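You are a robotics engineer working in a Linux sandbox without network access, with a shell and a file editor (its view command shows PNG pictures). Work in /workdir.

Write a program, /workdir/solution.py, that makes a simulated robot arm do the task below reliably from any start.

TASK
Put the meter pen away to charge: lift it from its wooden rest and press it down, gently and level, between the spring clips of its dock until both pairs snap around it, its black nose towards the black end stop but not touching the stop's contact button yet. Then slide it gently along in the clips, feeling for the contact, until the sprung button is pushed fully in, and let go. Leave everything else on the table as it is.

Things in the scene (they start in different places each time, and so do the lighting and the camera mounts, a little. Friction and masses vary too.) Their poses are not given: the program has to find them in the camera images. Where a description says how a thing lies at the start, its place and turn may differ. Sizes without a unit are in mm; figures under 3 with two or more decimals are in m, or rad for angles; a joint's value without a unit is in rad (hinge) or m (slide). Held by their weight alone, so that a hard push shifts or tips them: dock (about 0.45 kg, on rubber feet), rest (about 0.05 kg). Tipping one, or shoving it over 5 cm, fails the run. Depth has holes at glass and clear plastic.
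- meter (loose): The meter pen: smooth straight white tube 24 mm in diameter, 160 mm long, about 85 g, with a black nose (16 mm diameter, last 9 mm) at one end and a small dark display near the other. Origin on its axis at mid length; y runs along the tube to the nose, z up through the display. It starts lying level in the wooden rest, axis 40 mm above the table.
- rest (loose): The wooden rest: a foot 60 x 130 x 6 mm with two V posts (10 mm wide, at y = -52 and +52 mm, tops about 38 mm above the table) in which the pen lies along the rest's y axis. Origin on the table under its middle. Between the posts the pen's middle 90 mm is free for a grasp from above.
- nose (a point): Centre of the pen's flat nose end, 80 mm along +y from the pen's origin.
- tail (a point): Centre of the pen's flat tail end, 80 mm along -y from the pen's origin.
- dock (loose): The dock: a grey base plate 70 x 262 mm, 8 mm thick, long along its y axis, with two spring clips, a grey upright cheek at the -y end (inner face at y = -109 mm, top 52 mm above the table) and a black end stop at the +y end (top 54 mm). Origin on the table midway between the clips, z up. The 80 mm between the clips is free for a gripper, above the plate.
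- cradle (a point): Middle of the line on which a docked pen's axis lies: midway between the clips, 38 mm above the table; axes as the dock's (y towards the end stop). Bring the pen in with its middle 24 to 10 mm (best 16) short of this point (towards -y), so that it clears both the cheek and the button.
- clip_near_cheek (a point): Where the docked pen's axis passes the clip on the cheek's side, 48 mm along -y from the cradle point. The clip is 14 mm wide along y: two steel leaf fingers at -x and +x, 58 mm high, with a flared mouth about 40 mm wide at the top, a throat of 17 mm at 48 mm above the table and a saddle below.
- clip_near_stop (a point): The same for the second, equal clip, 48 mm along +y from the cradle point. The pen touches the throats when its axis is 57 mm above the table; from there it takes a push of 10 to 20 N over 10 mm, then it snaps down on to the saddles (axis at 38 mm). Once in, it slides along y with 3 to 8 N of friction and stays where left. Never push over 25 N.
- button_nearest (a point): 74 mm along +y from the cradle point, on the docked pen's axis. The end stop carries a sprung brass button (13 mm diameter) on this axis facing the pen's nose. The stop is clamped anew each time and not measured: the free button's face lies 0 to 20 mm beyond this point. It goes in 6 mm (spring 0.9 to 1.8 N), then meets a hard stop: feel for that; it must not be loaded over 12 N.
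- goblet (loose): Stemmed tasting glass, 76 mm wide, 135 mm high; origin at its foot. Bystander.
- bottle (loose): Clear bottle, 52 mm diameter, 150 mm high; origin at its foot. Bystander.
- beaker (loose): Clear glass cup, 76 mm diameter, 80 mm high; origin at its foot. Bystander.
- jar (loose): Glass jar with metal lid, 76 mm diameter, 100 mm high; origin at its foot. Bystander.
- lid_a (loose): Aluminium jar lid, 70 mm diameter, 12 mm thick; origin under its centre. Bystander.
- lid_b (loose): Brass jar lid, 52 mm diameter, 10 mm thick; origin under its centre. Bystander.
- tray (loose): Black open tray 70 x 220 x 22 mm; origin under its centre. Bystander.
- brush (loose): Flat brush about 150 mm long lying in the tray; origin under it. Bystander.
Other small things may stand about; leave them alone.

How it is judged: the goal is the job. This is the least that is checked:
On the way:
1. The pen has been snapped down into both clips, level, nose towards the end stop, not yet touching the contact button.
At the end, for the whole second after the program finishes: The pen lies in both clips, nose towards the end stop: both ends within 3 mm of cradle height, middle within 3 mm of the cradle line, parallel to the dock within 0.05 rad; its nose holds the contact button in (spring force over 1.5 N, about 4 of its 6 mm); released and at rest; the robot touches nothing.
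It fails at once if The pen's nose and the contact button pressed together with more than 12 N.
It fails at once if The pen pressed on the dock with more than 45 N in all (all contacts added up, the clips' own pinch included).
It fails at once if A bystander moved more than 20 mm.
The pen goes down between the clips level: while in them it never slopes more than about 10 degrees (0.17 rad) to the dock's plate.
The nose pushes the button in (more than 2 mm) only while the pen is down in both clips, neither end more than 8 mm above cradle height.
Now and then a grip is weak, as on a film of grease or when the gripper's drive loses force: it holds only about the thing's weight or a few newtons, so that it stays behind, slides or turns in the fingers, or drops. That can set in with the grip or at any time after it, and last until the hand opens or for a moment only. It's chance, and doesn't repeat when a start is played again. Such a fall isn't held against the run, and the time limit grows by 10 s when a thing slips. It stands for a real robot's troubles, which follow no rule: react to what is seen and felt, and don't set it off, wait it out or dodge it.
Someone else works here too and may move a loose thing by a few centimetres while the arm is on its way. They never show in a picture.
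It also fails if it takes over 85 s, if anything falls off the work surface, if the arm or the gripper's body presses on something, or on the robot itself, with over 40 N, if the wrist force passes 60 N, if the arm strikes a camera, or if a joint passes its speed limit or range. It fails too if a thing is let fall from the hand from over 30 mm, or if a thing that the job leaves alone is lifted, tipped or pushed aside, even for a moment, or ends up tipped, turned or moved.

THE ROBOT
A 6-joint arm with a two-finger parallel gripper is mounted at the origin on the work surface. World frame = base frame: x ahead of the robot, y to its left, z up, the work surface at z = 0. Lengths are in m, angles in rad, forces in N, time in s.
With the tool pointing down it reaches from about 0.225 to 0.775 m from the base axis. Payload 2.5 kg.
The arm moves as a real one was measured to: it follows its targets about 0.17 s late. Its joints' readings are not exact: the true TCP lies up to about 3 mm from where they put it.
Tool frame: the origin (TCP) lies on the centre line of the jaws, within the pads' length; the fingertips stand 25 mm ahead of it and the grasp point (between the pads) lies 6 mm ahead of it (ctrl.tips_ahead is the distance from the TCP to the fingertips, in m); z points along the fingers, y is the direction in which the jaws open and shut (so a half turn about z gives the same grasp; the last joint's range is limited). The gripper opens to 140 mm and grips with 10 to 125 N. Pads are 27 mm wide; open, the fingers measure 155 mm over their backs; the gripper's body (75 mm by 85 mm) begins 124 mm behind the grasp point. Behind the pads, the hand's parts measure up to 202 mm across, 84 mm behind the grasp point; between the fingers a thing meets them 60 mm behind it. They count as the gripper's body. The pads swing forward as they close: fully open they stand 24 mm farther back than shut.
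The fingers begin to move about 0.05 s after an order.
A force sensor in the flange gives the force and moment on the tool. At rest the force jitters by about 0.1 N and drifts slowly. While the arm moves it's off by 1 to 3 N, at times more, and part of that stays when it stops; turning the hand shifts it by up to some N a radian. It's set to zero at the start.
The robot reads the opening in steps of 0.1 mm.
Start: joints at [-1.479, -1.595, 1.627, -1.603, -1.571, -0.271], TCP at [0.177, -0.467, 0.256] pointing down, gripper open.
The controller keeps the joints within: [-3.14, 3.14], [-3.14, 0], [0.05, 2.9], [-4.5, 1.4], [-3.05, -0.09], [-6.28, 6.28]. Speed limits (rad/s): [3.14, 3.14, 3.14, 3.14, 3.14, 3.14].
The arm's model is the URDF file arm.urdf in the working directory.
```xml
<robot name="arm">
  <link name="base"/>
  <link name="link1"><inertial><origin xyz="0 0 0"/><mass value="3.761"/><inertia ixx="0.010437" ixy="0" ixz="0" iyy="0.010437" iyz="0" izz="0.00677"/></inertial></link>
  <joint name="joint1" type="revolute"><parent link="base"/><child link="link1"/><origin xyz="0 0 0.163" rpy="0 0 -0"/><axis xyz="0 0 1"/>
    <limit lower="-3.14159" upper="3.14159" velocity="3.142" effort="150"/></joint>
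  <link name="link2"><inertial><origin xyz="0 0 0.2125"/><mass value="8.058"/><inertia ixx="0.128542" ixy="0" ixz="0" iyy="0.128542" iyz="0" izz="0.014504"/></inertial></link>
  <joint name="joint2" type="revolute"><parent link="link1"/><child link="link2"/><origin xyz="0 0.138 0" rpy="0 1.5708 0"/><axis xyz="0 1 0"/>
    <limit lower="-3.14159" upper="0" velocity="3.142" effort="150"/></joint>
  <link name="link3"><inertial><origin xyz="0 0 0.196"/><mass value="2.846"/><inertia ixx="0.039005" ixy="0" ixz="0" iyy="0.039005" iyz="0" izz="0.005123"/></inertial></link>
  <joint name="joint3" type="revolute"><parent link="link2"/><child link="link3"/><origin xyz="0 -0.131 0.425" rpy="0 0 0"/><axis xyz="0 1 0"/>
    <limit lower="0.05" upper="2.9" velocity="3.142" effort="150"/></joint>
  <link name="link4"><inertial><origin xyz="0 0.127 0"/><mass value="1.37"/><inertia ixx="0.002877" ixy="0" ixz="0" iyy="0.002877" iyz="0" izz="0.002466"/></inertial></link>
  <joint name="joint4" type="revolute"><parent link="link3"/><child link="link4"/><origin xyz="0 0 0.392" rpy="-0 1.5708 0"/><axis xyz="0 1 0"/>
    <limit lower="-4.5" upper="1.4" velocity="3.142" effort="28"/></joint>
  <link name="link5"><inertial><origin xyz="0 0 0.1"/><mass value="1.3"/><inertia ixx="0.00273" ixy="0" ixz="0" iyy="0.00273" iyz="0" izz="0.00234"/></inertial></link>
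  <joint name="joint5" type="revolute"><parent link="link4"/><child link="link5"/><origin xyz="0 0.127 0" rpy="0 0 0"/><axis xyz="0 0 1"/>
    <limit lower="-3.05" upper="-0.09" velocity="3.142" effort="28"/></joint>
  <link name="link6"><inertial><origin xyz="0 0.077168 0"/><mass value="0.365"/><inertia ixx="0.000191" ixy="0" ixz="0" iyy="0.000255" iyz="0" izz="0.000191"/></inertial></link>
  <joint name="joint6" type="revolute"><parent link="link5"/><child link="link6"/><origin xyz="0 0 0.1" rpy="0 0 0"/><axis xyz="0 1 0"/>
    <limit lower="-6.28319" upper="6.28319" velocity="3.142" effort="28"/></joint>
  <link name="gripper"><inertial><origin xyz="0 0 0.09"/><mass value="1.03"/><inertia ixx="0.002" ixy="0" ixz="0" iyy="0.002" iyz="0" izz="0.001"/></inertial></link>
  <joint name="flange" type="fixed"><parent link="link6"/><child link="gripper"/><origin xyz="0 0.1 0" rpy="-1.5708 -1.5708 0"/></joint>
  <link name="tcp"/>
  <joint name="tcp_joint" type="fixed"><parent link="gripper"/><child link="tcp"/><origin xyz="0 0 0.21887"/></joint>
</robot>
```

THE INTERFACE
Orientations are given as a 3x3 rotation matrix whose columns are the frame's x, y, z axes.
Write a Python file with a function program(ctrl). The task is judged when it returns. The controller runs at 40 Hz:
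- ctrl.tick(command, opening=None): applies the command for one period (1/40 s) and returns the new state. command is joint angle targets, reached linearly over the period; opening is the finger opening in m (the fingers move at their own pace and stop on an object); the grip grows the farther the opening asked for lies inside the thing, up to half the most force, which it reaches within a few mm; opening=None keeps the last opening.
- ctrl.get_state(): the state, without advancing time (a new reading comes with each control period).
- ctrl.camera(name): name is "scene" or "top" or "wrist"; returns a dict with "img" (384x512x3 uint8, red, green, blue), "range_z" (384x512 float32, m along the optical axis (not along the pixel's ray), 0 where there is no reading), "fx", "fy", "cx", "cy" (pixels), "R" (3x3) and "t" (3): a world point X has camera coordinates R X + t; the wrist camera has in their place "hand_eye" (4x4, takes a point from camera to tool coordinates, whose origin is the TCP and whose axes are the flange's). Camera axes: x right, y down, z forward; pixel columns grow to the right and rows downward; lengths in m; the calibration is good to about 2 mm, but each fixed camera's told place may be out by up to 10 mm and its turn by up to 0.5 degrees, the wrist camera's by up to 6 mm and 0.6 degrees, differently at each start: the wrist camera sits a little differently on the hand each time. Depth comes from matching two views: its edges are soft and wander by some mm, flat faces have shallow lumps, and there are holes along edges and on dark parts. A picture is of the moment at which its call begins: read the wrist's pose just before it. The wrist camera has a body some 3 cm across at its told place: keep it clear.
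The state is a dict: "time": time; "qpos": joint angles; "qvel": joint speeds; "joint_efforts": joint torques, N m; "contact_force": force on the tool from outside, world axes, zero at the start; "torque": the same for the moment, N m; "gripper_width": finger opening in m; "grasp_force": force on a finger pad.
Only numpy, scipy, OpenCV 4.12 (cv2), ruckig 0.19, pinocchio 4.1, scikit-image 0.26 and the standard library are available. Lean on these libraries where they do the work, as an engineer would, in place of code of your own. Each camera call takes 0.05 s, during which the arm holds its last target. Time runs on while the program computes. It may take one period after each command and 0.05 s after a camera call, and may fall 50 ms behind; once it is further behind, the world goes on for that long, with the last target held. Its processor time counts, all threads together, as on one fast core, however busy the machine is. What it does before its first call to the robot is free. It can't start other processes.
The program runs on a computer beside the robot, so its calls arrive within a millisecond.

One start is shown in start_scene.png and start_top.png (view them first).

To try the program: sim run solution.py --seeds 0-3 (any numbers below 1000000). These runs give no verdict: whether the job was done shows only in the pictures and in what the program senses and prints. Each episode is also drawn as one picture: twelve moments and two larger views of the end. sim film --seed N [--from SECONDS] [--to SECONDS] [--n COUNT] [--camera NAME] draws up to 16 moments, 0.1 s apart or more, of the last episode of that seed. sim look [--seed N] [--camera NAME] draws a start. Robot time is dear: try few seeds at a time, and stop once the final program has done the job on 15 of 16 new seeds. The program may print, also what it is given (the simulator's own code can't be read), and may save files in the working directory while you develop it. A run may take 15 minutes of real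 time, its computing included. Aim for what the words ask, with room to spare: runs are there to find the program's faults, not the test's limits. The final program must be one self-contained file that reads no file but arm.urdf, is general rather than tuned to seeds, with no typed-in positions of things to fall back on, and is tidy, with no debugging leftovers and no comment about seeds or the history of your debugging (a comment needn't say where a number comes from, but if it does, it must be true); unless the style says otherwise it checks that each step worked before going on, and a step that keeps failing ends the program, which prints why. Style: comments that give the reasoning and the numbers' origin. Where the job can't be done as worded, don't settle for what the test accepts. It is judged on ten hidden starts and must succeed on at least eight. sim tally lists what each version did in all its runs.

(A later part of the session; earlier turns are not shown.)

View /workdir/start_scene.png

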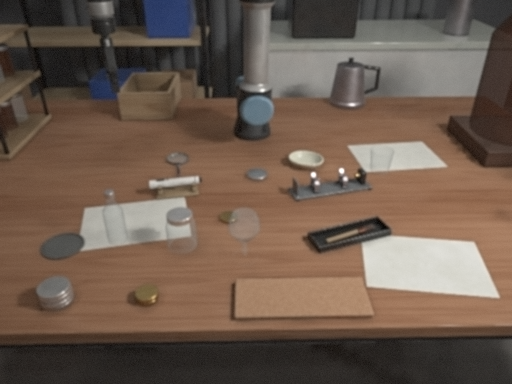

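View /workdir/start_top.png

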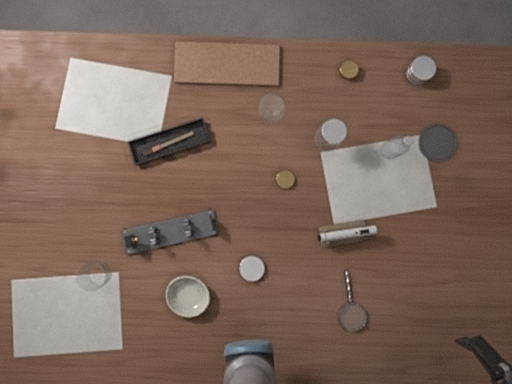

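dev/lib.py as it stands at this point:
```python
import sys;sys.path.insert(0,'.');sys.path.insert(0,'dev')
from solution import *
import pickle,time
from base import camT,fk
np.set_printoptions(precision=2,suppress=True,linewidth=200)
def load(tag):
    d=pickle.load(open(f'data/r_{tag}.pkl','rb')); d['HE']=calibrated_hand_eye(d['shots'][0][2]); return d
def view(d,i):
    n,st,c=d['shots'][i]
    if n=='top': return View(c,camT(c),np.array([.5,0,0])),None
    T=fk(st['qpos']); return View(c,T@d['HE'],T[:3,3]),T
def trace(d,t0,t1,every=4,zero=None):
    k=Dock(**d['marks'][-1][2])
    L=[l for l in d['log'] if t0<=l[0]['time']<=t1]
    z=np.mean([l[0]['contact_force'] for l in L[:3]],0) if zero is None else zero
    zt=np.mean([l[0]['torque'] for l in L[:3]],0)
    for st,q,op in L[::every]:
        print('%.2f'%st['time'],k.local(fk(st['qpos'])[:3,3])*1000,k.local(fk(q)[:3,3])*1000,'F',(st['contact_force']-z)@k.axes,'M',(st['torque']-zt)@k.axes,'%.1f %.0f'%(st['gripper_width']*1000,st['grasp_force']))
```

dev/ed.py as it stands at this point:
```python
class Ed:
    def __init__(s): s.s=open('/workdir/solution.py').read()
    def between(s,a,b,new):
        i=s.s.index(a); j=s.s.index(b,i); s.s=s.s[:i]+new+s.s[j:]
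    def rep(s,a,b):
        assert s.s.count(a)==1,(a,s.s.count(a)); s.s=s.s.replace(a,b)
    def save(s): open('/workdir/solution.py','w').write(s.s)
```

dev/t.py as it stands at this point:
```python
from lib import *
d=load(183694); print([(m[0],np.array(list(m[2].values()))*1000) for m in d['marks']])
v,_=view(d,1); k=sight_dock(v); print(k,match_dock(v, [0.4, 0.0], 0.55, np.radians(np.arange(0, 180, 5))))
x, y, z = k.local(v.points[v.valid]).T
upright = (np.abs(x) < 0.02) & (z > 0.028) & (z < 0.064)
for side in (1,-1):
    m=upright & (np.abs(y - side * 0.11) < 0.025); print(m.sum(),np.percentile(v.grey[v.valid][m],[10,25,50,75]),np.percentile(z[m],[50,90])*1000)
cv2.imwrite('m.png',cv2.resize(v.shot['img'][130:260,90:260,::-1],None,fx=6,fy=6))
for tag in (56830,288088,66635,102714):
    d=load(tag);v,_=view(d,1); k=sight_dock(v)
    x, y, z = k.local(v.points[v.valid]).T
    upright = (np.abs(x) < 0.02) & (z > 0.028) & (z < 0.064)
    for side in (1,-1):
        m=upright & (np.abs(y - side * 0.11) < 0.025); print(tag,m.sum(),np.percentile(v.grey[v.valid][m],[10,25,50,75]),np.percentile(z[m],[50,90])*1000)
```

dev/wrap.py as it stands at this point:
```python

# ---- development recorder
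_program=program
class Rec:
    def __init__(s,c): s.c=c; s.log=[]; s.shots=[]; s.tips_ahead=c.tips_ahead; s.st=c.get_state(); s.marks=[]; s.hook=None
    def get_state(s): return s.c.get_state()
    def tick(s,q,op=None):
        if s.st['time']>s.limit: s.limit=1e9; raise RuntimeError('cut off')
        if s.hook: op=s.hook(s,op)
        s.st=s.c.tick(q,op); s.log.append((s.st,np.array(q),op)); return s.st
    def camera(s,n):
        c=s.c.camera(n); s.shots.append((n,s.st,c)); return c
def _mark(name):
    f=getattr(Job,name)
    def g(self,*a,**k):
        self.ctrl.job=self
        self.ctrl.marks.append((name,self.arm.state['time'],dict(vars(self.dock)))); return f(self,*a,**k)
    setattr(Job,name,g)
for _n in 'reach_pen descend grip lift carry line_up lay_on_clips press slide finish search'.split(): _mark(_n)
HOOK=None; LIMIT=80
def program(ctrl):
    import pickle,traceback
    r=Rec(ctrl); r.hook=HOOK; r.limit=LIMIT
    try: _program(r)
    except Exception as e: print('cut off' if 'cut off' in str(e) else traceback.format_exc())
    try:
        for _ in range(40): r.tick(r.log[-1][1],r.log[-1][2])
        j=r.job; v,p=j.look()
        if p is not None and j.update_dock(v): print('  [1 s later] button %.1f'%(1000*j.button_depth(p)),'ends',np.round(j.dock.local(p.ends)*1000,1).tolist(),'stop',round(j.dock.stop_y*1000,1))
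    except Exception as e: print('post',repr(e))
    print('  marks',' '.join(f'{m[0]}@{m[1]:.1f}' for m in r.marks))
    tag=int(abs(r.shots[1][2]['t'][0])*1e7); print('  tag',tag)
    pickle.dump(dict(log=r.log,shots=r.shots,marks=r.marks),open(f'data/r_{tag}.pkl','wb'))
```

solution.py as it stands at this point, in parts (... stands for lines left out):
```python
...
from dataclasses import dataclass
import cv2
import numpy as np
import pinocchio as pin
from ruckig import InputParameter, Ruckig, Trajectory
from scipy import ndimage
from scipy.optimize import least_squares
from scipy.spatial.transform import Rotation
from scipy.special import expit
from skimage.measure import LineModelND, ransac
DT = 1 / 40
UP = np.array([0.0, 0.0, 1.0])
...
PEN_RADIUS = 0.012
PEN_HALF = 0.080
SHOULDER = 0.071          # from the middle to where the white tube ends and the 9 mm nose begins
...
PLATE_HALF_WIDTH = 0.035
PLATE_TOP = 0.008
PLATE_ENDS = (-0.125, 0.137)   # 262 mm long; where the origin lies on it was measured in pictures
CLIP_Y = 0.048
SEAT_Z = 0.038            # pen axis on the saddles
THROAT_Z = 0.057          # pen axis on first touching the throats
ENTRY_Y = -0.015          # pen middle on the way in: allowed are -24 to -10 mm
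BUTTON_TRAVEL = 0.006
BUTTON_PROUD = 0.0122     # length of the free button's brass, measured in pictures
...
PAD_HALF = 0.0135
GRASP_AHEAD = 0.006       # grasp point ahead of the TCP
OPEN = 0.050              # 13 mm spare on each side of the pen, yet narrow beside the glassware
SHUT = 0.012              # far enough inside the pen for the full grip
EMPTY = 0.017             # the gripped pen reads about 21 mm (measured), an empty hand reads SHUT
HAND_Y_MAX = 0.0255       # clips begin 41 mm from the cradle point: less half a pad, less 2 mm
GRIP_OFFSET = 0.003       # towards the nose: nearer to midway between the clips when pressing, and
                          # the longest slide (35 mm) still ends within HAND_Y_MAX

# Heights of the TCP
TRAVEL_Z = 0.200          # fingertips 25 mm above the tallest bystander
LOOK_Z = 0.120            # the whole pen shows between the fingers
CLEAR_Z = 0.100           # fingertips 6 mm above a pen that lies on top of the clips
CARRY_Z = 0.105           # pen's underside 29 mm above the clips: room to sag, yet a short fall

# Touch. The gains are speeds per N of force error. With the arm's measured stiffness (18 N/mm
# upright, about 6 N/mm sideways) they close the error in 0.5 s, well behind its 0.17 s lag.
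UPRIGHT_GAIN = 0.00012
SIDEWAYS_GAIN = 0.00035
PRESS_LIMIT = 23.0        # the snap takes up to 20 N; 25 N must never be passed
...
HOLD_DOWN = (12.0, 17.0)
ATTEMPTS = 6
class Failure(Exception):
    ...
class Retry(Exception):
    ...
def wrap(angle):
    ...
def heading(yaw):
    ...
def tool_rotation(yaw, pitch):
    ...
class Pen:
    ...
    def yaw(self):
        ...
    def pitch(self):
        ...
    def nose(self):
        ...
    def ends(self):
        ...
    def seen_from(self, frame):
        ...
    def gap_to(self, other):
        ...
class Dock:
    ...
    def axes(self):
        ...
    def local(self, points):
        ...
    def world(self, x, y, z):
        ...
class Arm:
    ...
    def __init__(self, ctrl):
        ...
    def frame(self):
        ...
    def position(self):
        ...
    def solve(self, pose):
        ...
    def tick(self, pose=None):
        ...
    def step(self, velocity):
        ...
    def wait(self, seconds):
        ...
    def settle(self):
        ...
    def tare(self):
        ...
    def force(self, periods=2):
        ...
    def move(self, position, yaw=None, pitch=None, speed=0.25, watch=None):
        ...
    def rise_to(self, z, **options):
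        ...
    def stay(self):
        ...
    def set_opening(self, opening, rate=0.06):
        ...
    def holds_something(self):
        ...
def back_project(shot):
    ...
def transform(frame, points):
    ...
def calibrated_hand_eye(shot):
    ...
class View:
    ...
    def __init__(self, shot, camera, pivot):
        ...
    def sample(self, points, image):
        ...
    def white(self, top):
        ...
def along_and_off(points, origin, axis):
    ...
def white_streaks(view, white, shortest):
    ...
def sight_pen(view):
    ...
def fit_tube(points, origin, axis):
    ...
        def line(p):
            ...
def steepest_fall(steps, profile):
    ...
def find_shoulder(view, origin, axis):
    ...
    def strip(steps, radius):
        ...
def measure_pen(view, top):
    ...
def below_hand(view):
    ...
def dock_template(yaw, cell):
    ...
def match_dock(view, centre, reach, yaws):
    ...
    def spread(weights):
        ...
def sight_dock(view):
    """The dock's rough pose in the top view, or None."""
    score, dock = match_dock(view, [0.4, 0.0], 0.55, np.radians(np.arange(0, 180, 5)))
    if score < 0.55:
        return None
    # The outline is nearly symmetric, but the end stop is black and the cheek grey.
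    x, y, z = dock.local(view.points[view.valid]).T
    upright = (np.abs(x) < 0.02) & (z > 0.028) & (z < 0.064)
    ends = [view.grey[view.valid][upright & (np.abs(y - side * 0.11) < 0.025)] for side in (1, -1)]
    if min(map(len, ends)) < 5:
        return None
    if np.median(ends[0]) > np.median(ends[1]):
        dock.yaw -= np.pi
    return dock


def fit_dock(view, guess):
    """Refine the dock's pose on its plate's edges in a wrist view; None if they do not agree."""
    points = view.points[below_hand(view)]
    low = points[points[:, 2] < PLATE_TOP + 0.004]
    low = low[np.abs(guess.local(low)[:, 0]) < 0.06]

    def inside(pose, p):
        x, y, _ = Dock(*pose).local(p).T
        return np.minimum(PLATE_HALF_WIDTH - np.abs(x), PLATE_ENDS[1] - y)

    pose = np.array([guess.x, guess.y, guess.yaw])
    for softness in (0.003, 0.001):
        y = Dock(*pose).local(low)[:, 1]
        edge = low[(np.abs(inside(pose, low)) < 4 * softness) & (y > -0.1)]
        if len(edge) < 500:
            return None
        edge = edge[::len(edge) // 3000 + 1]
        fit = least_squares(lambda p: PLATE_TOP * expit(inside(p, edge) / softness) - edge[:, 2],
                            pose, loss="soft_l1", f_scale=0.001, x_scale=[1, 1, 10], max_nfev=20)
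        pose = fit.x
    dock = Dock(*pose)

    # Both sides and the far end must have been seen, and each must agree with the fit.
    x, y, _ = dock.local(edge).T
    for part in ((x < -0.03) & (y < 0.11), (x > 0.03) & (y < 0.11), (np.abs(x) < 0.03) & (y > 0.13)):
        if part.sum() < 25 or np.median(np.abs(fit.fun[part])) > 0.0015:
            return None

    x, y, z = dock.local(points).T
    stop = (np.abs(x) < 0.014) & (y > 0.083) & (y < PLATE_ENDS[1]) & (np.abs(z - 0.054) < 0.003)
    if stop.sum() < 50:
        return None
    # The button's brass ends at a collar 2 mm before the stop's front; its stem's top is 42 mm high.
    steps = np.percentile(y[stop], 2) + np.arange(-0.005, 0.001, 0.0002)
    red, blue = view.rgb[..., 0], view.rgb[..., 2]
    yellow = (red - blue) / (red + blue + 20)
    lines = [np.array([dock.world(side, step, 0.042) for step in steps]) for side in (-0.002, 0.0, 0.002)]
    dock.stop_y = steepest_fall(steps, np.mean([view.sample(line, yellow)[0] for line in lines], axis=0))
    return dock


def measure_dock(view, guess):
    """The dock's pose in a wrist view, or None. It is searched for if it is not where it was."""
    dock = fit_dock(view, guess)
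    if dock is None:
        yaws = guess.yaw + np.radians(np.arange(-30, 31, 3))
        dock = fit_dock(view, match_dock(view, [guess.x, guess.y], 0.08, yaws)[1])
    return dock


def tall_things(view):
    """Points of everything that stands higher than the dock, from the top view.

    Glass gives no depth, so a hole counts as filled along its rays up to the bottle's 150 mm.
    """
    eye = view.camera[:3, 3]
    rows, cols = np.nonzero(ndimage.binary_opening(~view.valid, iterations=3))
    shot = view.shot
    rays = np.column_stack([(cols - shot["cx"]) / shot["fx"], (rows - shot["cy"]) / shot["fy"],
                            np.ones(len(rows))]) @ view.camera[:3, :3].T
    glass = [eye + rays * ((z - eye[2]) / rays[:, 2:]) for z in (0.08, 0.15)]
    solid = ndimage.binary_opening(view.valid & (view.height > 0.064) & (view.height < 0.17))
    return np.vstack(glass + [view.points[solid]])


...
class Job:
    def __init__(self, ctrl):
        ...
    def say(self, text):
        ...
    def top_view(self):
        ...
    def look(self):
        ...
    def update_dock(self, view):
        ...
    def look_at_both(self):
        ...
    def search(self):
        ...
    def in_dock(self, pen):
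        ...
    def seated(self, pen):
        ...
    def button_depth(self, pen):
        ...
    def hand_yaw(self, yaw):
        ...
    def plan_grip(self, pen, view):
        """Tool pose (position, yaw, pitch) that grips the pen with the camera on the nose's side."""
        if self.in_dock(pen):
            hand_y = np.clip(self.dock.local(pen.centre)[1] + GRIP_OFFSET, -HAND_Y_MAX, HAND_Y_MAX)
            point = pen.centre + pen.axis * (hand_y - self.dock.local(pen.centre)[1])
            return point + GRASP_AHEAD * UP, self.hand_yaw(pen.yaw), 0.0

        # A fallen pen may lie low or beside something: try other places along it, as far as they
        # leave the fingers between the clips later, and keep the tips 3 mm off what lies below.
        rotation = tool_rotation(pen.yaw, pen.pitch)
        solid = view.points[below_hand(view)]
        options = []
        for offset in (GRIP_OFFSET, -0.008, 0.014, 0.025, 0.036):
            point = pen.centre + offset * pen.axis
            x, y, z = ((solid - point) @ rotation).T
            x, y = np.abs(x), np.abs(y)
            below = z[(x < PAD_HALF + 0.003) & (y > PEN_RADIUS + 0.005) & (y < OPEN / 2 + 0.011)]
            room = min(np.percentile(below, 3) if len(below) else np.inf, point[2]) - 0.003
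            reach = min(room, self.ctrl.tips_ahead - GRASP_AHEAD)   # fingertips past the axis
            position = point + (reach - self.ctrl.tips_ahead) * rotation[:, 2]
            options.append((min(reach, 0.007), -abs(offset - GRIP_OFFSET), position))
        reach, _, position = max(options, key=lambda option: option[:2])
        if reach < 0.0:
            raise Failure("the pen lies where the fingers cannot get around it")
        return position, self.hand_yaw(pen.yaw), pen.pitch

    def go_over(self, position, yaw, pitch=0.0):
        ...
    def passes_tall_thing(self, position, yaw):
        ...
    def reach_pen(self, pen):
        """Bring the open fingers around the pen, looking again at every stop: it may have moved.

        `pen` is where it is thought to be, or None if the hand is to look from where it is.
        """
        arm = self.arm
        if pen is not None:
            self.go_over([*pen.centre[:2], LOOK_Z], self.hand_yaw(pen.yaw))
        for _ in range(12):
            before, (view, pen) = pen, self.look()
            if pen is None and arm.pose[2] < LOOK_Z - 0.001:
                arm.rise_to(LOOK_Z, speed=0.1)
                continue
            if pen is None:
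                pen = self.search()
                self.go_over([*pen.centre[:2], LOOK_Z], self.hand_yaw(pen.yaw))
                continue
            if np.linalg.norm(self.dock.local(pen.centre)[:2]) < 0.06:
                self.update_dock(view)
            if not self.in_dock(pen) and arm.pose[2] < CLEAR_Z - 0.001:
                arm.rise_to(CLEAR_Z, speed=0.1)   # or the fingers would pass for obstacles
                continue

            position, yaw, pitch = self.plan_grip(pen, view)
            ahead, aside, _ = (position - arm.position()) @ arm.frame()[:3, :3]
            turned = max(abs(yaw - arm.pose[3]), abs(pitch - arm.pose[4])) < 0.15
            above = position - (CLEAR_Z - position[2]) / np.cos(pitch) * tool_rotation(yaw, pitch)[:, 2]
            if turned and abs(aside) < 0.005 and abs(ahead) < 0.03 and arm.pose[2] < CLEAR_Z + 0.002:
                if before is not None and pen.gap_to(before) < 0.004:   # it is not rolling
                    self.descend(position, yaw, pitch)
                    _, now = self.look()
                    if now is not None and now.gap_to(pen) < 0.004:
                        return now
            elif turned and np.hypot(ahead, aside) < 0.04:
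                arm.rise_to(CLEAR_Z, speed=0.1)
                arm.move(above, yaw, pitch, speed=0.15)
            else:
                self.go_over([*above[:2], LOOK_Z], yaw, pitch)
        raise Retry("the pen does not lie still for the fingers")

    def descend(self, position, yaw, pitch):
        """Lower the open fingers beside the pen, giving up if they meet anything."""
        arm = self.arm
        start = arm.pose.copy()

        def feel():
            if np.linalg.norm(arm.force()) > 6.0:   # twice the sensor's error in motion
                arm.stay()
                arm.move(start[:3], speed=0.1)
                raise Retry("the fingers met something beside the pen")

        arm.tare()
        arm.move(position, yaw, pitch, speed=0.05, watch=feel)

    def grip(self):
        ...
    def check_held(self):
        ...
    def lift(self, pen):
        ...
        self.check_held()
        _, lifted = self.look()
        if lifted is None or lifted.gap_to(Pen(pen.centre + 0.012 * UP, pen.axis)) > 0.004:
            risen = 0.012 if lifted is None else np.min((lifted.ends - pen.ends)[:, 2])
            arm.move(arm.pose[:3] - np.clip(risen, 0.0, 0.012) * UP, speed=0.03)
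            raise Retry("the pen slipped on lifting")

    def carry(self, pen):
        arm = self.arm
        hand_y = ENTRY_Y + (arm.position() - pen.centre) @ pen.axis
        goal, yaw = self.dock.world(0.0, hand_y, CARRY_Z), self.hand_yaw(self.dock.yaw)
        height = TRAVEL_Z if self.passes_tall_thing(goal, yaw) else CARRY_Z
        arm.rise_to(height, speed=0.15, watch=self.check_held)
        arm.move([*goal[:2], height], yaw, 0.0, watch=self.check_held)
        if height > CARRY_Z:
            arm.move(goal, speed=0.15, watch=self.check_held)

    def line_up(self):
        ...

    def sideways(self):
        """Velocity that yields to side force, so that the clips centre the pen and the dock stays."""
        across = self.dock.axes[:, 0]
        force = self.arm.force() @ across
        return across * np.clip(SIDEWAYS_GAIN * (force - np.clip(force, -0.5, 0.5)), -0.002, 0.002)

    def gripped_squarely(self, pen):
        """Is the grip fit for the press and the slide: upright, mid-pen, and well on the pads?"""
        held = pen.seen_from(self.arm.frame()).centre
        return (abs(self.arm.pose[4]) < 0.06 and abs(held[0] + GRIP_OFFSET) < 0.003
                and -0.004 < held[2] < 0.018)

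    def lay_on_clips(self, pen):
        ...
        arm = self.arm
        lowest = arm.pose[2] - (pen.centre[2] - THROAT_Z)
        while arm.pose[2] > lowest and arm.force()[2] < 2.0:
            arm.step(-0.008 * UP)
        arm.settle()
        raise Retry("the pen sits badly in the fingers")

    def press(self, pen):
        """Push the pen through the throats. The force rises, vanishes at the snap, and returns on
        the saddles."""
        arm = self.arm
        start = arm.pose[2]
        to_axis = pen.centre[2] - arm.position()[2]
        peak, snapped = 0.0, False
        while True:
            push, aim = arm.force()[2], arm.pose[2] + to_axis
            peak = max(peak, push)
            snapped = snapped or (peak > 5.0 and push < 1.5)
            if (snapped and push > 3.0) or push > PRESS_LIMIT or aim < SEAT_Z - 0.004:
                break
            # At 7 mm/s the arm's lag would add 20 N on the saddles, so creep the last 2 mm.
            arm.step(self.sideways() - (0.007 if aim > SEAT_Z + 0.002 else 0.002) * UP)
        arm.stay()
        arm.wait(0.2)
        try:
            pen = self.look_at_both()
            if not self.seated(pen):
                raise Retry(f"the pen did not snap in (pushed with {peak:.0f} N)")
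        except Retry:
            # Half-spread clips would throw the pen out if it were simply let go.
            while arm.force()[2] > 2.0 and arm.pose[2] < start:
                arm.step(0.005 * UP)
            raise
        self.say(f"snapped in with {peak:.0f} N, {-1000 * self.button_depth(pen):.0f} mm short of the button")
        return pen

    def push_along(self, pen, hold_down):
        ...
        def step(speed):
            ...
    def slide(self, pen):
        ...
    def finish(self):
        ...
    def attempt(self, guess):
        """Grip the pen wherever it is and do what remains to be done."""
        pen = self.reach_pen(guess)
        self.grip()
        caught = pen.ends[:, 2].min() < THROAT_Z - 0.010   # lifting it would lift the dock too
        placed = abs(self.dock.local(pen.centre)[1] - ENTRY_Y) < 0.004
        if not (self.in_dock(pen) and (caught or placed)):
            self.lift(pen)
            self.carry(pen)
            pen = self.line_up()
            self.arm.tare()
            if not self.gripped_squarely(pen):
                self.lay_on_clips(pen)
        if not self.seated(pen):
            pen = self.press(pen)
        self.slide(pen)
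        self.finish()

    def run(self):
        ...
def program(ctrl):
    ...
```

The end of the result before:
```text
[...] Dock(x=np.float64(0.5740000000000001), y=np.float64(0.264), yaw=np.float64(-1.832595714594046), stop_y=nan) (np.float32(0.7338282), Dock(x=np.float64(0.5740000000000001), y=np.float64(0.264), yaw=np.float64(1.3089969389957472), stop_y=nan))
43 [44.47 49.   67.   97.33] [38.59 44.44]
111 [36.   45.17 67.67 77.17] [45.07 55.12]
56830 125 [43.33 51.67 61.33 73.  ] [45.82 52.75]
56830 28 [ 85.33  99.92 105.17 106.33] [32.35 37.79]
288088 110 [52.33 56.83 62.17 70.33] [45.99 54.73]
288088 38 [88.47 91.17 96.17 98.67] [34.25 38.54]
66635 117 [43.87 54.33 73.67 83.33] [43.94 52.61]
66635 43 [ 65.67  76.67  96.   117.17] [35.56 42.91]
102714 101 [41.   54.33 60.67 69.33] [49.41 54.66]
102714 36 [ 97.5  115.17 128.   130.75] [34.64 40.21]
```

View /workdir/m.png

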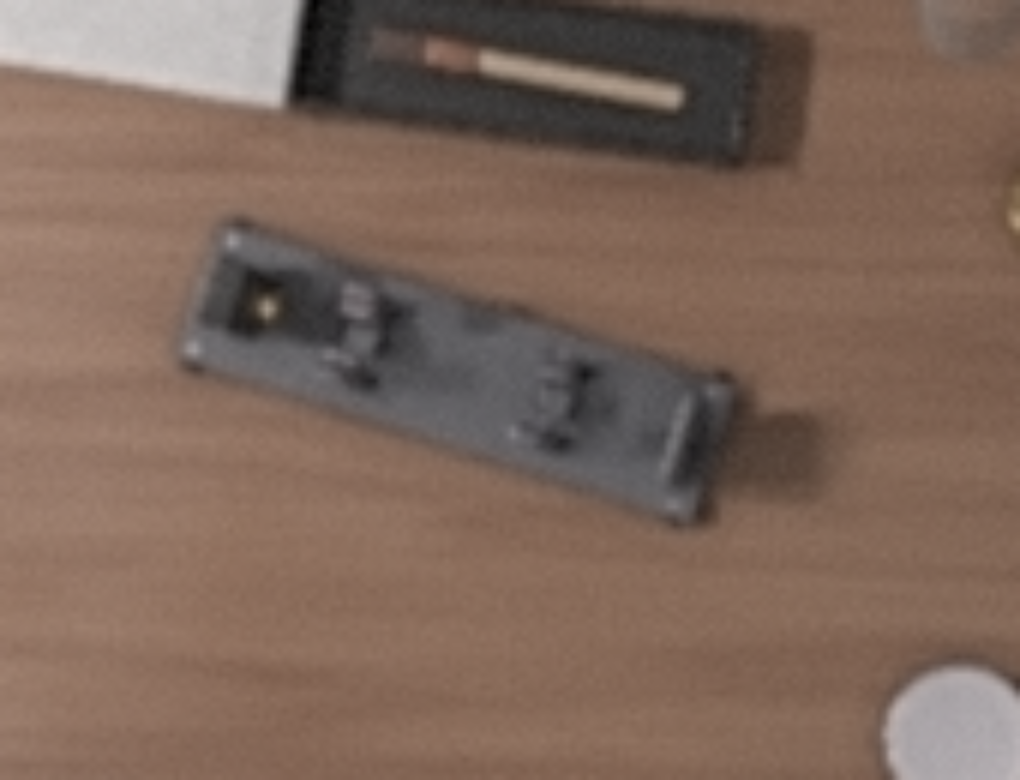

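```bash
cd /workdir; cat > dev/s.py <<'E'
from lib import *
for tag in sys.argv[1:]:
    d=load(tag); k=Dock(**d['marks'][-1][2]); M=[(m[0],m[1]) for m in d['marks']]
    t=np.array([l[0]['time'] for l in d['log']]); F=np.array([l[0]['contact_force'] for l in d['log']])@k.axes
    tp=[m[1] for m in M if m[0]=='press'][-1]; ts=[m[1] for m in M if m[0]=='slide'][-1]; tf=[m[1] for m in M if m[0]=='finish'][-1]
    F=F-F[(t>tp-.2)&(t<=tp)].mean(0); P=np.array([k.local(fk(l[0]['qpos'])[:3,3]) for l in d['log']])*1000
    m=(t>tp)&(t<ts); print(tag,'press max',F[m].max(0),'min',F[m].min(0))
    m=(t>ts)&(t<=tf); Fs=ndimage.uniform_filter1d(F,3,axis=0)
    print(' y ',P[m][::10,1]);print(' Fy',-Fs[m][::10,1]);print(' Fz',Fs[m][::10,2]);print(' Fx',Fs[m][::10,0]);print(' end',-F[m][-22:,1])
E
python3 dev/s.py 288088 66635 102714
```

```text
288088 press max [ 1.87  0.45 15.91] min [-3.68 -0.8  -2.7 ]
 y  [-12.26 -12.28 -12.32 -12.34 -12.34 -12.35 -12.35 -12.34 -12.03 -10.77  -9.32  -7.83  -6.36  -4.87  -3.38  -1.87  -0.37   1.13   2.62   3.42   3.92   4.42   4.91   5.4    5.89   6.38   6.86   7.32
   7.8    8.29   8.72   8.73]
 Fy [ 0.42  0.13 -0.12 -0.17 -0.29 -0.5  -0.51 -0.45  4.91  5.15  5.12  5.39  5.6   5.17  5.59  5.06  5.65  5.49  6.48  6.8   6.63  6.66  6.9   7.    6.98  7.01  7.21  7.78  7.75  7.93  8.99  9.43]
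 Fz [ 2.51  5.29  8.    8.78  9.32  9.86 10.6  10.91  8.83  9.79 10.7  10.82 11.37 11.76 11.66 11.75 11.68 11.68 11.52 11.33 11.89 11.56 11.91 11.89 11.89 11.81 11.78 11.66 11.68 11.75 11.77 11.46]
 Fx [-1.05 -1.97 -2.72 -2.31 -1.64 -1.37 -1.25 -1.04 -0.29 -0.35 -0.25 -0.38 -0.49 -0.58 -0.03 -0.32 -0.33  0.04  0.34 -0.14 -0.14 -0.09  0.01  0.22  0.24  0.3   0.57  0.36  0.41  0.12  0.1   0.13]
 end [7.87 7.89 8.06 8.12 7.96 8.04 8.15 8.12 8.33 8.78 9.   9.19 9.35 9.68 9.66 9.59 9.69 9.45 9.34 9.26 9.47 9.56]
66635 press max [ 1.55  0.76 14.84] min [-3.03 -2.02 -2.86]
 y  [-12.24 -12.23 -12.21 -12.17 -12.17 -12.17 -12.16 -12.17 -12.16 -11.8  -10.4   -8.88  -7.39  -5.89  -4.38  -2.89  -1.39   0.12   1.62   3.12   4.62   6.12   7.62   8.95   9.41   9.9   10.38  10.91
  11.41  11.91  12.39  12.89  13.38  13.86  14.36  14.85  15.24  15.25]
 Fy [0.74 1.17 1.86 1.93 2.23 2.29 2.33 2.4  2.41 5.4  5.22 5.77 5.67 5.22 5.26 5.57 5.41 5.13 5.19 5.43 5.61 5.47 5.27 5.52 6.85 6.85 7.21 6.92 7.52 7.28 7.23 7.51 7.04 7.   7.12 7.19 8.62 8.98]
 Fz [ 2.04  4.27  6.92  8.24  8.85  9.53 10.12 10.5  10.84 12.04 12.38 11.84 12.26 12.1  12.2  12.1  12.05 11.87 11.85 11.84 11.8  11.86 11.49 12.19 12.77 12.57 12.29 11.82 11.98 12.1  12.09 12.16 12.25
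 12.01 12.15 12.05 12.92 12.94]
 Fx [-0.81 -1.56 -2.43 -2.33 -1.95 -1.44 -1.37 -1.13 -0.92 -0.67 -0.64 -0.55 -0.7  -0.51 -0.56 -0.37 -0.42 -0.22  0.27  0.03 -0.05  0.19  0.24 -0.29 -0.27  0.11  0.18  0.12  0.15 -0.12 -0.01 -0.05  0.13
  0.33  0.24  0.5   0.48  0.37]
 end [7.34 7.23 7.18 7.28 7.54 7.53 7.81 7.73 8.07 8.36 8.54 8.96 9.41 9.52 9.53 9.34 9.18 9.14 9.13 8.91 8.99 9.04]
102714 press max [ 2.36  0.54 15.17] min [-3.48 -0.93 -2.96]
 y  [-11.72 -11.73 -11.73 -11.75 -11.75 -11.77 -11.77 -11.77 -11.77 -11.45 -10.12  -8.64  -7.14  -5.66  -4.16  -2.64  -1.47  -1.06  -0.55  -0.05   0.44   0.93   1.41   1.91   2.4    2.9    3.36   3.88
   4.35   4.84   4.87]
 Fy [ 0.22 -0.03  0.03  0.03  0.02 -0.03 -0.03 -0.04  0.18  4.9   5.24  5.33  5.43  5.65  5.32  5.42  5.23  6.52  6.24  6.44  6.61  6.33  6.39  6.7   6.89  6.89  6.94  6.9   7.22  7.78  9.04]
 Fz [ 2.57  5.14  7.61  8.53  9.06  9.54 10.14 10.66 11.09 10.67 10.79 11.17 11.32 11.36 11.46 11.37 11.71 12.12 11.88 12.02 11.77 11.69 11.8  11.91 12.05 11.7  11.77 12.   11.89 12.04 12.07]
 Fx [-0.44 -1.42 -2.53 -2.13 -1.88 -1.37 -1.18 -0.96 -0.91 -0.9  -0.71 -0.78 -0.23  0.03 -0.06 -0.24 -0.48 -0.58 -0.69 -0.43 -0.38 -0.47 -0.24 -0.24 -0.28 -0.12 -0.34 -0.19 -0.12 -0.02 -0.09]
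 end [7.47 7.33 7.36 7.45 7.43 7.5  7.33 7.27 7.95 8.12 8.51 8.91 8.95 9.15 9.13 9.14 8.95 9.13 8.99 8.98 8.92 8.96]
```

```bash
cd /workdir; cat > dev/e.py <<'E'
from ed import Ed
e=Ed()
e.between("    if score < 0.55:","def fit_dock",'''    if score < 0.5:   # the dock scores about 0.7
        return None
    # The outline is nearly symmetric, but the end stop is a block and the cheek a thin wall:
    # the stop gives about three times the points. Their colours would mislead in shadow.
    x, y, z = dock.local(view.points[view.valid]).T
    upright = (np.abs(x) < 0.02) & (z > 0.028) & (z < 0.064)
    ahead, behind = (np.sum(upright & (np.abs(y - side * 0.105) < 0.03)) for side in (1, -1))
    if behind > ahead:
        dock.yaw -= np.pi
    return dock


''')
e.rep('''    if stop.sum() < 50:
        return None
''','''    if stop.sum() < 50 or np.ptp(np.percentile(y[stop], [5, 95])) < 0.010:   # the thin cheek fails this
        return None
''')
e.between("def measure_dock","def tall_things",'''def match_dock_near(view, guess):
    """Best rough pose in a wrist view for a dock that may have been moved by a few centimetres."""
    return match_dock(view, [guess.x, guess.y], 0.07, guess.yaw + np.radians(np.arange(-30, 31, 3)))


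def measure_dock(view, guess):
    """The dock's pose in a wrist view, or None."""
    return fit_dock(view, guess) or fit_dock(view, match_dock_near(view, guess)[1])


''')
e.rep('''        # A fallen pen may lie low''','''        if not 0.225 < np.hypot(*pen.centre[:2]) < 0.775:
            raise Failure("the pen lies out of reach")
        # A fallen pen may lie low''')
e.between("            if not self.in_dock(pen) and arm.pose[2] < CLEAR_Z","    def descend",'''            clear = max(CLEAR_Z, pen.centre[2] + 0.043)   # fingertips at least 6 mm above the pen
            if not self.in_dock(pen) and arm.pose[2] < clear - 0.003:
                arm.rise_to(clear, speed=0.1)   # or the fingers would pass for obstacles
                continue

            position, yaw, pitch = self.plan_grip(pen, view)
            ahead, aside, _ = (position - arm.position()) @ arm.frame()[:3, :3]
            turned = max(abs(yaw - arm.pose[3]), abs(pitch - arm.pose[4])) < 0.15
            above = position - (clear - position[2]) / np.cos(pitch) * tool_rotation(yaw, pitch)[:, 2]
            if turned and abs(aside) < 0.005 and abs(ahead) < 0.03 and arm.pose[2] < clear + 0.003:
                if before is not None and pen.gap_to(before) < 0.004:   # it is not rolling
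                    self.descend(position, yaw, pitch)
                    _, now = self.look()
                    if now is not None and now.gap_to(pen) < 0.004:
                        return now
            elif turned and np.hypot(ahead, aside) < 0.04:
                arm.rise_to(clear, speed=0.1)
                arm.move(above, yaw, pitch, speed=0.15)
            else:
                self.go_over([*above[:2], max(LOOK_Z, clear)], yaw, pitch)
        raise Retry("the pen does not lie still for the fingers")

''')
e.rep("CLEAR_Z = 0.100           # fingertips 6 mm above a pen that lies on top of the clips","CLEAR_Z = 0.100           # fingertips 17 mm above the dock's highest parts")
e.between("    def carry(self","    # Docking",'''    def pose_for(self, pen, goal):
        """Tool pose (position, yaw, pitch) that takes the held pen to `goal`, however it is held."""
        yaw = self.hand_yaw(self.arm.pose[3] + wrap(goal.yaw - pen.yaw))
        pitch = np.clip(self.arm.pose[4] + goal.pitch - pen.pitch, -MAX_PITCH, MAX_PITCH)
        return goal.centre - tool_rotation(yaw, pitch) @ pen.seen_from(self.arm.frame()).centre, yaw, pitch

    def over_clips(self, z):
        """The pen level above its place of entry."""
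        return Pen(self.dock.world(0.0, ENTRY_Y, z), heading(self.dock.yaw))

    def carry(self, position, yaw, pitch):
        """Take the pen to above a tool pose, as low as the things on the way allow."""
        arm = self.arm
        height = TRAVEL_Z if self.passes_tall_thing(position, yaw) else CARRY_Z
        arm.rise_to(height, speed=0.15, watch=self.check_held)
        arm.move([*position[:2], height], yaw, pitch, watch=self.check_held)
        if height > CARRY_Z:
            arm.move([*position[:2], CARRY_Z], speed=0.15, watch=self.check_held)

    def line_up(self):
        """Hold the pen level in the clips' mouths, 7 mm short of touching the throats."""
        arm = self.arm
        for _ in range(8):
            view, pen = self.look()
            self.check_held()
            if pen is None:
                continue
            if not self.update_dock(view):
                # A dock that has been moved may show only in part: follow what does show.
                score, dock = match_dock_near(view, self.dock)
                if score < 0.25:
                    raise Retry("the dock is not below the hand")
                self.dock = dock
                self.carry(*self.pose_for(pen, self.over_clips(CARRY_Z)))
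                continue

            goal = self.over_clips(THROAT_Z + 0.007)
            error = pen.ends - goal.ends
            aside, askew = np.linalg.norm(error[:, :2], axis=1).max(), abs(pen.pitch) > 0.05
            if aside < 0.0012 and np.abs(error[:, 2]).max() < 0.002:
                return pen
            if aside > 0.004 or askew:   # stay above the mouths, which leave only 8 mm a side
                goal = self.over_clips(0.085)
                arm.rise_to(arm.pose[2] + 0.085 - pen.ends[:, 2].min(), speed=0.1, watch=self.check_held)
                _, pen = self.look()
                if pen is None:
                    continue
            position, yaw, pitch = self.pose_for(pen, goal)
            if abs(pitch) == MAX_PITCH or abs(self.dock.local(position)[1]) > HAND_Y_MAX:
                raise Retry("the pen has shifted too far in the fingers")
            arm.move(position, yaw, pitch, speed=0.08, watch=self.check_held)
        raise Retry("the pen cannot be lined up with the clips")

    def set_down(self, distance):
        """Lower the pen until something carries it, by `distance` at most."""
        arm = self.arm
        lowest = arm.pose[2] - distance
        while arm.pose[2] > lowest and arm.force()[2] < 2.0:
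            arm.step(-0.008 * UP)
        arm.stay()
        arm.wait(0.2)

    def put_back(self, place, grip_pose):
        """Return the pen to where it was picked up, so that the hand never opens in the air."""
        arm = self.arm
        _, pen = self.look()
        position, yaw, pitch = (grip_pose[:3], *grip_pose[3:]) if pen is None else self.pose_for(pen, place)
        self.carry(position, yaw, pitch)
        arm.move(position + 0.025 * UP, speed=0.08)
        arm.tare()
        self.set_down(0.027)

    def bring_to_dock(self, pen):
        """From the grip to just above the throats. Whenever it gives up, the pen has been laid down."""
        arm = self.arm
        grip_pose, over_dock = arm.pose.copy(), self.pose_for(pen, self.over_clips(CARRY_Z))
        self.lift(pen)
        self.carry(*over_dock)
        try:
            lined_up = self.line_up()
        except Retry:
            if arm.holds_something():
                self.put_back(pen, grip_pose)
                self.dock = sight_dock(self.top_view()) or self.dock
            raise
        arm.tare()
        # The press and the slide need an upright hand, mid-pen, with the pen well on the pads.
        ahead, _, down = lined_up.seen_from(arm.frame()).centre
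        if abs(arm.pose[4]) > 0.06 or abs(ahead + GRIP_OFFSET) > 0.003 or not -0.004 < down < 0.018:
            self.set_down(lined_up.centre[2] - THROAT_Z)
            raise Retry("the pen sat badly in the fingers and now lies on the clips")
        return lined_up

''')
e.between("    def gripped_squarely","    def press(","")
e.rep('''            if (snapped and push > 3.0) or push > PRESS_LIMIT or aim < SEAT_Z - 0.004:
                break
''','''            blocked = push > (5.0 if aim > THROAT_Z + 0.002 else PRESS_LIMIT)
            slipping = aim < (SEAT_Z - 0.004 if peak > 5.0 else THROAT_Z - 0.008)
            if (snapped and push > 3.0) or blocked or slipping:
                break
''')
e.between("            self.lift(pen)\n            self.carry(pen)","        if not self.seated(pen):\n            pen = self.press","            pen = self.bring_to_dock(pen)\n")
e.rep("\n# Heights of the TCP","MAX_PITCH = 0.5           # how far the hand may lean to level a pen that has turned in the fingers\n\n# Heights of the TCP")
e.save()
E
python3 dev/e.py; sed -i 's/lay_on_clips/set_down put_back/' dev/wrap.py
cat > dev/t.py <<'E'
from lib import *
for tag in (56830,288088,66635,102714,183694):
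    d=load(tag); v,_=view(d,1); k=sight_dock(v); s=match_dock(v, [0.4, 0.0], 0.55, np.radians(np.arange(0, 180, 5)))[0]
    v.valid&=np.linalg.norm(v.points[...,:2]-[k.x,k.y],axis=-1)>.14
    print(tag,k,s,'without',match_dock(v, [0.4, 0.0], 0.55, np.radians(np.arange(0, 180, 5)))[0])
rng=np.random.default_rng(0)
for s,k in ((0,Dock(.6103,.0921,1.251)),(1,Dock(.4555,.125,1.903))):
    d=pickle.load(open(f'data/c{s}.pkl','rb'))
    for n in ['dock_lo','dock_90','dock_back','lifted']:
        c=d[n];v=View(c,c['T']@c['HE'],c['T'][:3,3])
        for _ in range(4):
            g=Dock(k.x+rng.uniform(-.045,.045),k.y+rng.uniform(-.045,.045),k.yaw+rng.uniform(-.3,.3))
            sc,m=match_dock_near(v,g); f=measure_dock(v,g)
            print(n,round(sc,2),np.array([m.x-k.x,m.y-k.y,m.yaw-k.yaw])*1000,f and np.array([f.x-k.x,f.y-k.y,f.yaw-k.yaw])*1000)
E
python3 dev/t.py
```

```text
56830 Dock(x=np.float64(0.619), y=np.float64(0.09599999999999997), yaw=np.float64(1.2217304763960306), stop_y=nan) 0.7826147 without 0.42342177
288088 Dock(x=np.float64(0.44800000000000006), y=np.float64(0.138), yaw=np.float64(1.9198621771937625), stop_y=nan) 0.7468913 without 0.4310394
66635 Dock(x=np.float64(0.508), y=np.float64(0.258), yaw=np.float64(1.3089969389957472), stop_y=nan) 0.730341 without 0.44022483
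102714 Dock(x=np.float64(0.544), y=np.float64(0.09899999999999998), yaw=np.float64(1.6580627893946132), stop_y=nan) 0.7183305 without 0.45992863
183694 Dock(x=np.float64(0.5740000000000001), y=np.float64(0.264), yaw=np.float64(1.3089969389957472), stop_y=nan) 0.7338282 without 0.42447504
dock_lo 0.49 [  0.33   0.28 -13.62] [-0.11  0.15 -0.  ]
dock_lo 0.5 [ -1.51   1.19 -14.15] [-0.11  0.15  0.01]
dock_lo 0.5 [ 0.6  -0.35 26.17] [-0.11  0.14  0.03]
dock_lo 0.5 [ 0.16  1.43 15.8 ] [-0.05  0.1  -0.62]
dock_90 0.49 [ -0.83   0.02 -19.29] [ 0.09 -0.01 -0.34]
dock_90 0.49 [ 0.81 -0.31 24.88] [ 0.09 -0.   -0.18]
dock_90 0.48 [ 2.97  2.04 31.15] [-0.04  0.   -1.66]
dock_90 0.49 [ -0.81   0.36 -16.41] [0.09 0.02 0.02]
dock_back 0.6 [ -1.62   1.53 -15.83] None
dock_back 0.6 [ -1.72   1.7  -14.44] None
dock_back 0.6 [-1.04  2.   -9.5 ] None
dock_back 0.6 [-1.07  2.28 -9.14] None
lifted 0.25 [-4.27  2.05 -1.37] None
lifted 0.31 [-24.8  -56.56  50.2 ] None
lifted 0.31 [-24.51 -56.59  39.69] None
lifted 0.31 [-21.88 -57.56 -30.81] None
dock_lo 0.54 [ 1.56 -0.06 15.18] [-0.06 -0.07  0.29]
dock_lo 0.54 [ 0.54  0.88 -3.06] [-0.12 -0.11 -0.36]
dock_lo 0.54 [ 0.25  1.53 22.56] [-0.11 -0.13  0.32]
dock_lo 0.55 [-0.33 -0.24 -6.99] [-0.06 -0.07  0.29]
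dock_90 0.49 [ -2.59  -0.13 -36.11] [ 0.27  0.01 -1.13]
dock_90 0.49 [ 1.23 -0.12 -1.52] [ 0.27  0.07 -0.44]
dock_90 0.49 [ -3.04   0.79 -28.57] [-0.14 -0.01 -3.42]
dock_90 0.5 [ 0.49 -0.38 -5.51] [ -0.32  -0.29 -12.26]
dock_back 0.65 [-2.37  1.91 -0.06] None
dock_back 0.65 [ -0.73   1.82 -17.1 ] None
dock_back 0.66 [-1.6   2.4  -2.44] None
dock_back 0.65 [-0.23 -0.36 14.39] None
lifted 0.01 [  61.32  -47.9  -292.19] None
lifted 0.03 [ -24.11  -79.66 -124.39] None
lifted 0.0 [ 107.47  -26.89 -448.26] None
lifted 0.0 [  92.73   97.31 -249.27] None
```

```bash
cd /workdir; cat > dev/e.py <<'E'
from ed import Ed
e=Ed()
e.rep("    if score < 0.5:   # the dock scores about 0.7","    if score < 0.55:   # measured: the dock scores about 0.75, anything else up to 0.46")
e.rep("if score < 0.25:","if score < 0.35:   # half hidden by the hand, it scores about 0.5")
e.rep("for softness in (0.003, 0.001):","for softness in (0.003, 0.0015, 0.001):")
e.save()
E
python3 dev/e.py
cat >> dev/wrap.py <<'E'
def fault(mark,delay,duration,opening):
    S={'done':False}
    def hook(r,op):
        t0=[m[1] for m in r.marks if m[0]==mark]
        if S['done'] or not t0 or r.st['time']<t0[0]+delay: return op
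        if r.st['time']>t0[0]+delay+duration or (op is not None and op>0.03): S['done']=True; return op
        return max(op,opening)
    return hook
E
mk(){ (cat solution.py dev/wrap.py; echo "$2") > dev/$1.py; }
mk fa "HOOK=fault('carry',1.9,0.4,0.03)"; mk fb "HOOK=fault('press',0.2,99,0.0237)"; mk fc "HOOK=fault('slide',3.0,99,0.0237)"
sim run dev/fa.py --seeds 4; sim run dev/fb.py --seeds 5; sim run dev/fc.py --seeds 6
```

```text
seed 4: ran (66.41 s, 0.48 s of it while the program computed)
  peaks (forces smoothed over 0.04 s; joint_speed as a share of its limit): {'wrist_N': 16.93, 'joint_speed': 0.33}
  printed:
     11.9 s  the pen dropped out of the fingers; gripping again
     31.0 s  the pen sat badly in the fingers and now lies on the clips; gripping again
     35.7 s  the pen did not snap in (pushed with 3 N); gripping again
     42.9 s  snapped in with 15 N, 22 mm short of the button
     51.9 s  hard stop felt, button seen 5.8 mm in, dock moved 0.6 mm
     54.0 s  the pen is not home (button 4.5 mm in); gripping again
     61.8 s  hard stop felt, button seen 5.9 mm in, dock moved 0.8 mm
     63.9 s  done: the pen lies in both clips and holds the button 5.3 mm in
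      [1 s later] button 5.5 ends [[-0.1, -68.0, 37.7], [-0.2, 92.0, 37.8]] stop 98.7
      marks search@0.0 reach_pen@0.0 descend@5.2 grip@7.3 lift@8.5 carry@9.5 reach_pen@12.8 search@13.8 descend@18.1 grip@20.6 lift@21.7 carry@22.7 line_up@27.6 set_down@30.0 reach_pen@31.8 descend@31.9 grip@33.2 press@34.3 reach_pen@36.6 descend@36.7 grip@37.8 press@39.0 slide@42.9 finish@51.9 reach_pen@54.3 descend@54.4 grip@56.5 slide@57.7 finish@61.8
      tag 183694
seed 4 drawn, picture: /workdir/pics/film_15_4.png
1 run
seed 5: ran (42.93 s, 0.61 s of it while the program computed)
  peaks (forces smoothed over 0.04 s; joint_speed as a share of its limit): {'wrist_N': 9.57, 'joint_speed': 0.35}
  printed:
     23.1 s  the pen did not snap in (pushed with 11 N); gripping again
     26.6 s  the pen did not snap in (pushed with 2 N); gripping again
     29.9 s  the pen did not snap in (pushed with 3 N); gripping again
     33.2 s  the pen did not snap in (pushed with 2 N); gripping again
     36.5 s  the pen did not snap in (pushed with 2 N); gripping again
     39.8 s  the pen did not snap in (pushed with 1 N); gripping again
    Stopped: 6 attempts failed.
      [1 s later] button -9.1 ends [[-1.4, -92.6, 30.7], [-0.1, 64.3, 62.0]] stop 85.6
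      marks search@0.0 reach_pen@0.0 descend@5.0 grip@7.2 lift@8.3 carry@9.3 line_up@15.4 press@17.9 reach_pen@23.9 descend@24.0 grip@25.2 press@26.3 reach_pen@27.4 descend@27.4 grip@28.5 press@29.6 reach_pen@30.6 descend@30.8 grip@31.8 press@32.9 reach_pen@34.0 descend@34.1 grip@35.1 press@36.2 reach_pen@37.3 descend@37.4 grip@38.4 press@39.5
      tag 126665
seed 5 drawn, picture: /workdir/pics/film_16_5.png
1 run
seed 6: ran (42.0 s, 0.45 s of it while the program computed)
  peaks (forces smoothed over 0.04 s; joint_speed as a share of its limit): {'wrist_N': 15.26, 'joint_speed': 0.38}
  printed:
     20.0 s  snapped in with 12 N, 28 mm short of the button
     28.2 s  the fingers slipped down the pen; gripping again
     37.4 s  hard stop felt, button seen 5.9 mm in, dock moved 0.3 mm
     39.5 s  done: the pen lies in both clips and holds the button 5.5 mm in
      [1 s later] button 5.3 ends [[0.0, -60.2, 38.0], [-0.0, 99.8, 37.7]] stop 106.6
      marks search@0.0 reach_pen@0.0 descend@4.0 grip@6.1 lift@7.2 carry@8.2 line_up@12.5 press@15.2 slide@20.0 reach_pen@28.9 descend@29.0 grip@30.1 slide@31.2 finish@37.4
      tag 91650
seed 6 drawn, picture: /workdir/pics/film_17_6.png
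1 run
```

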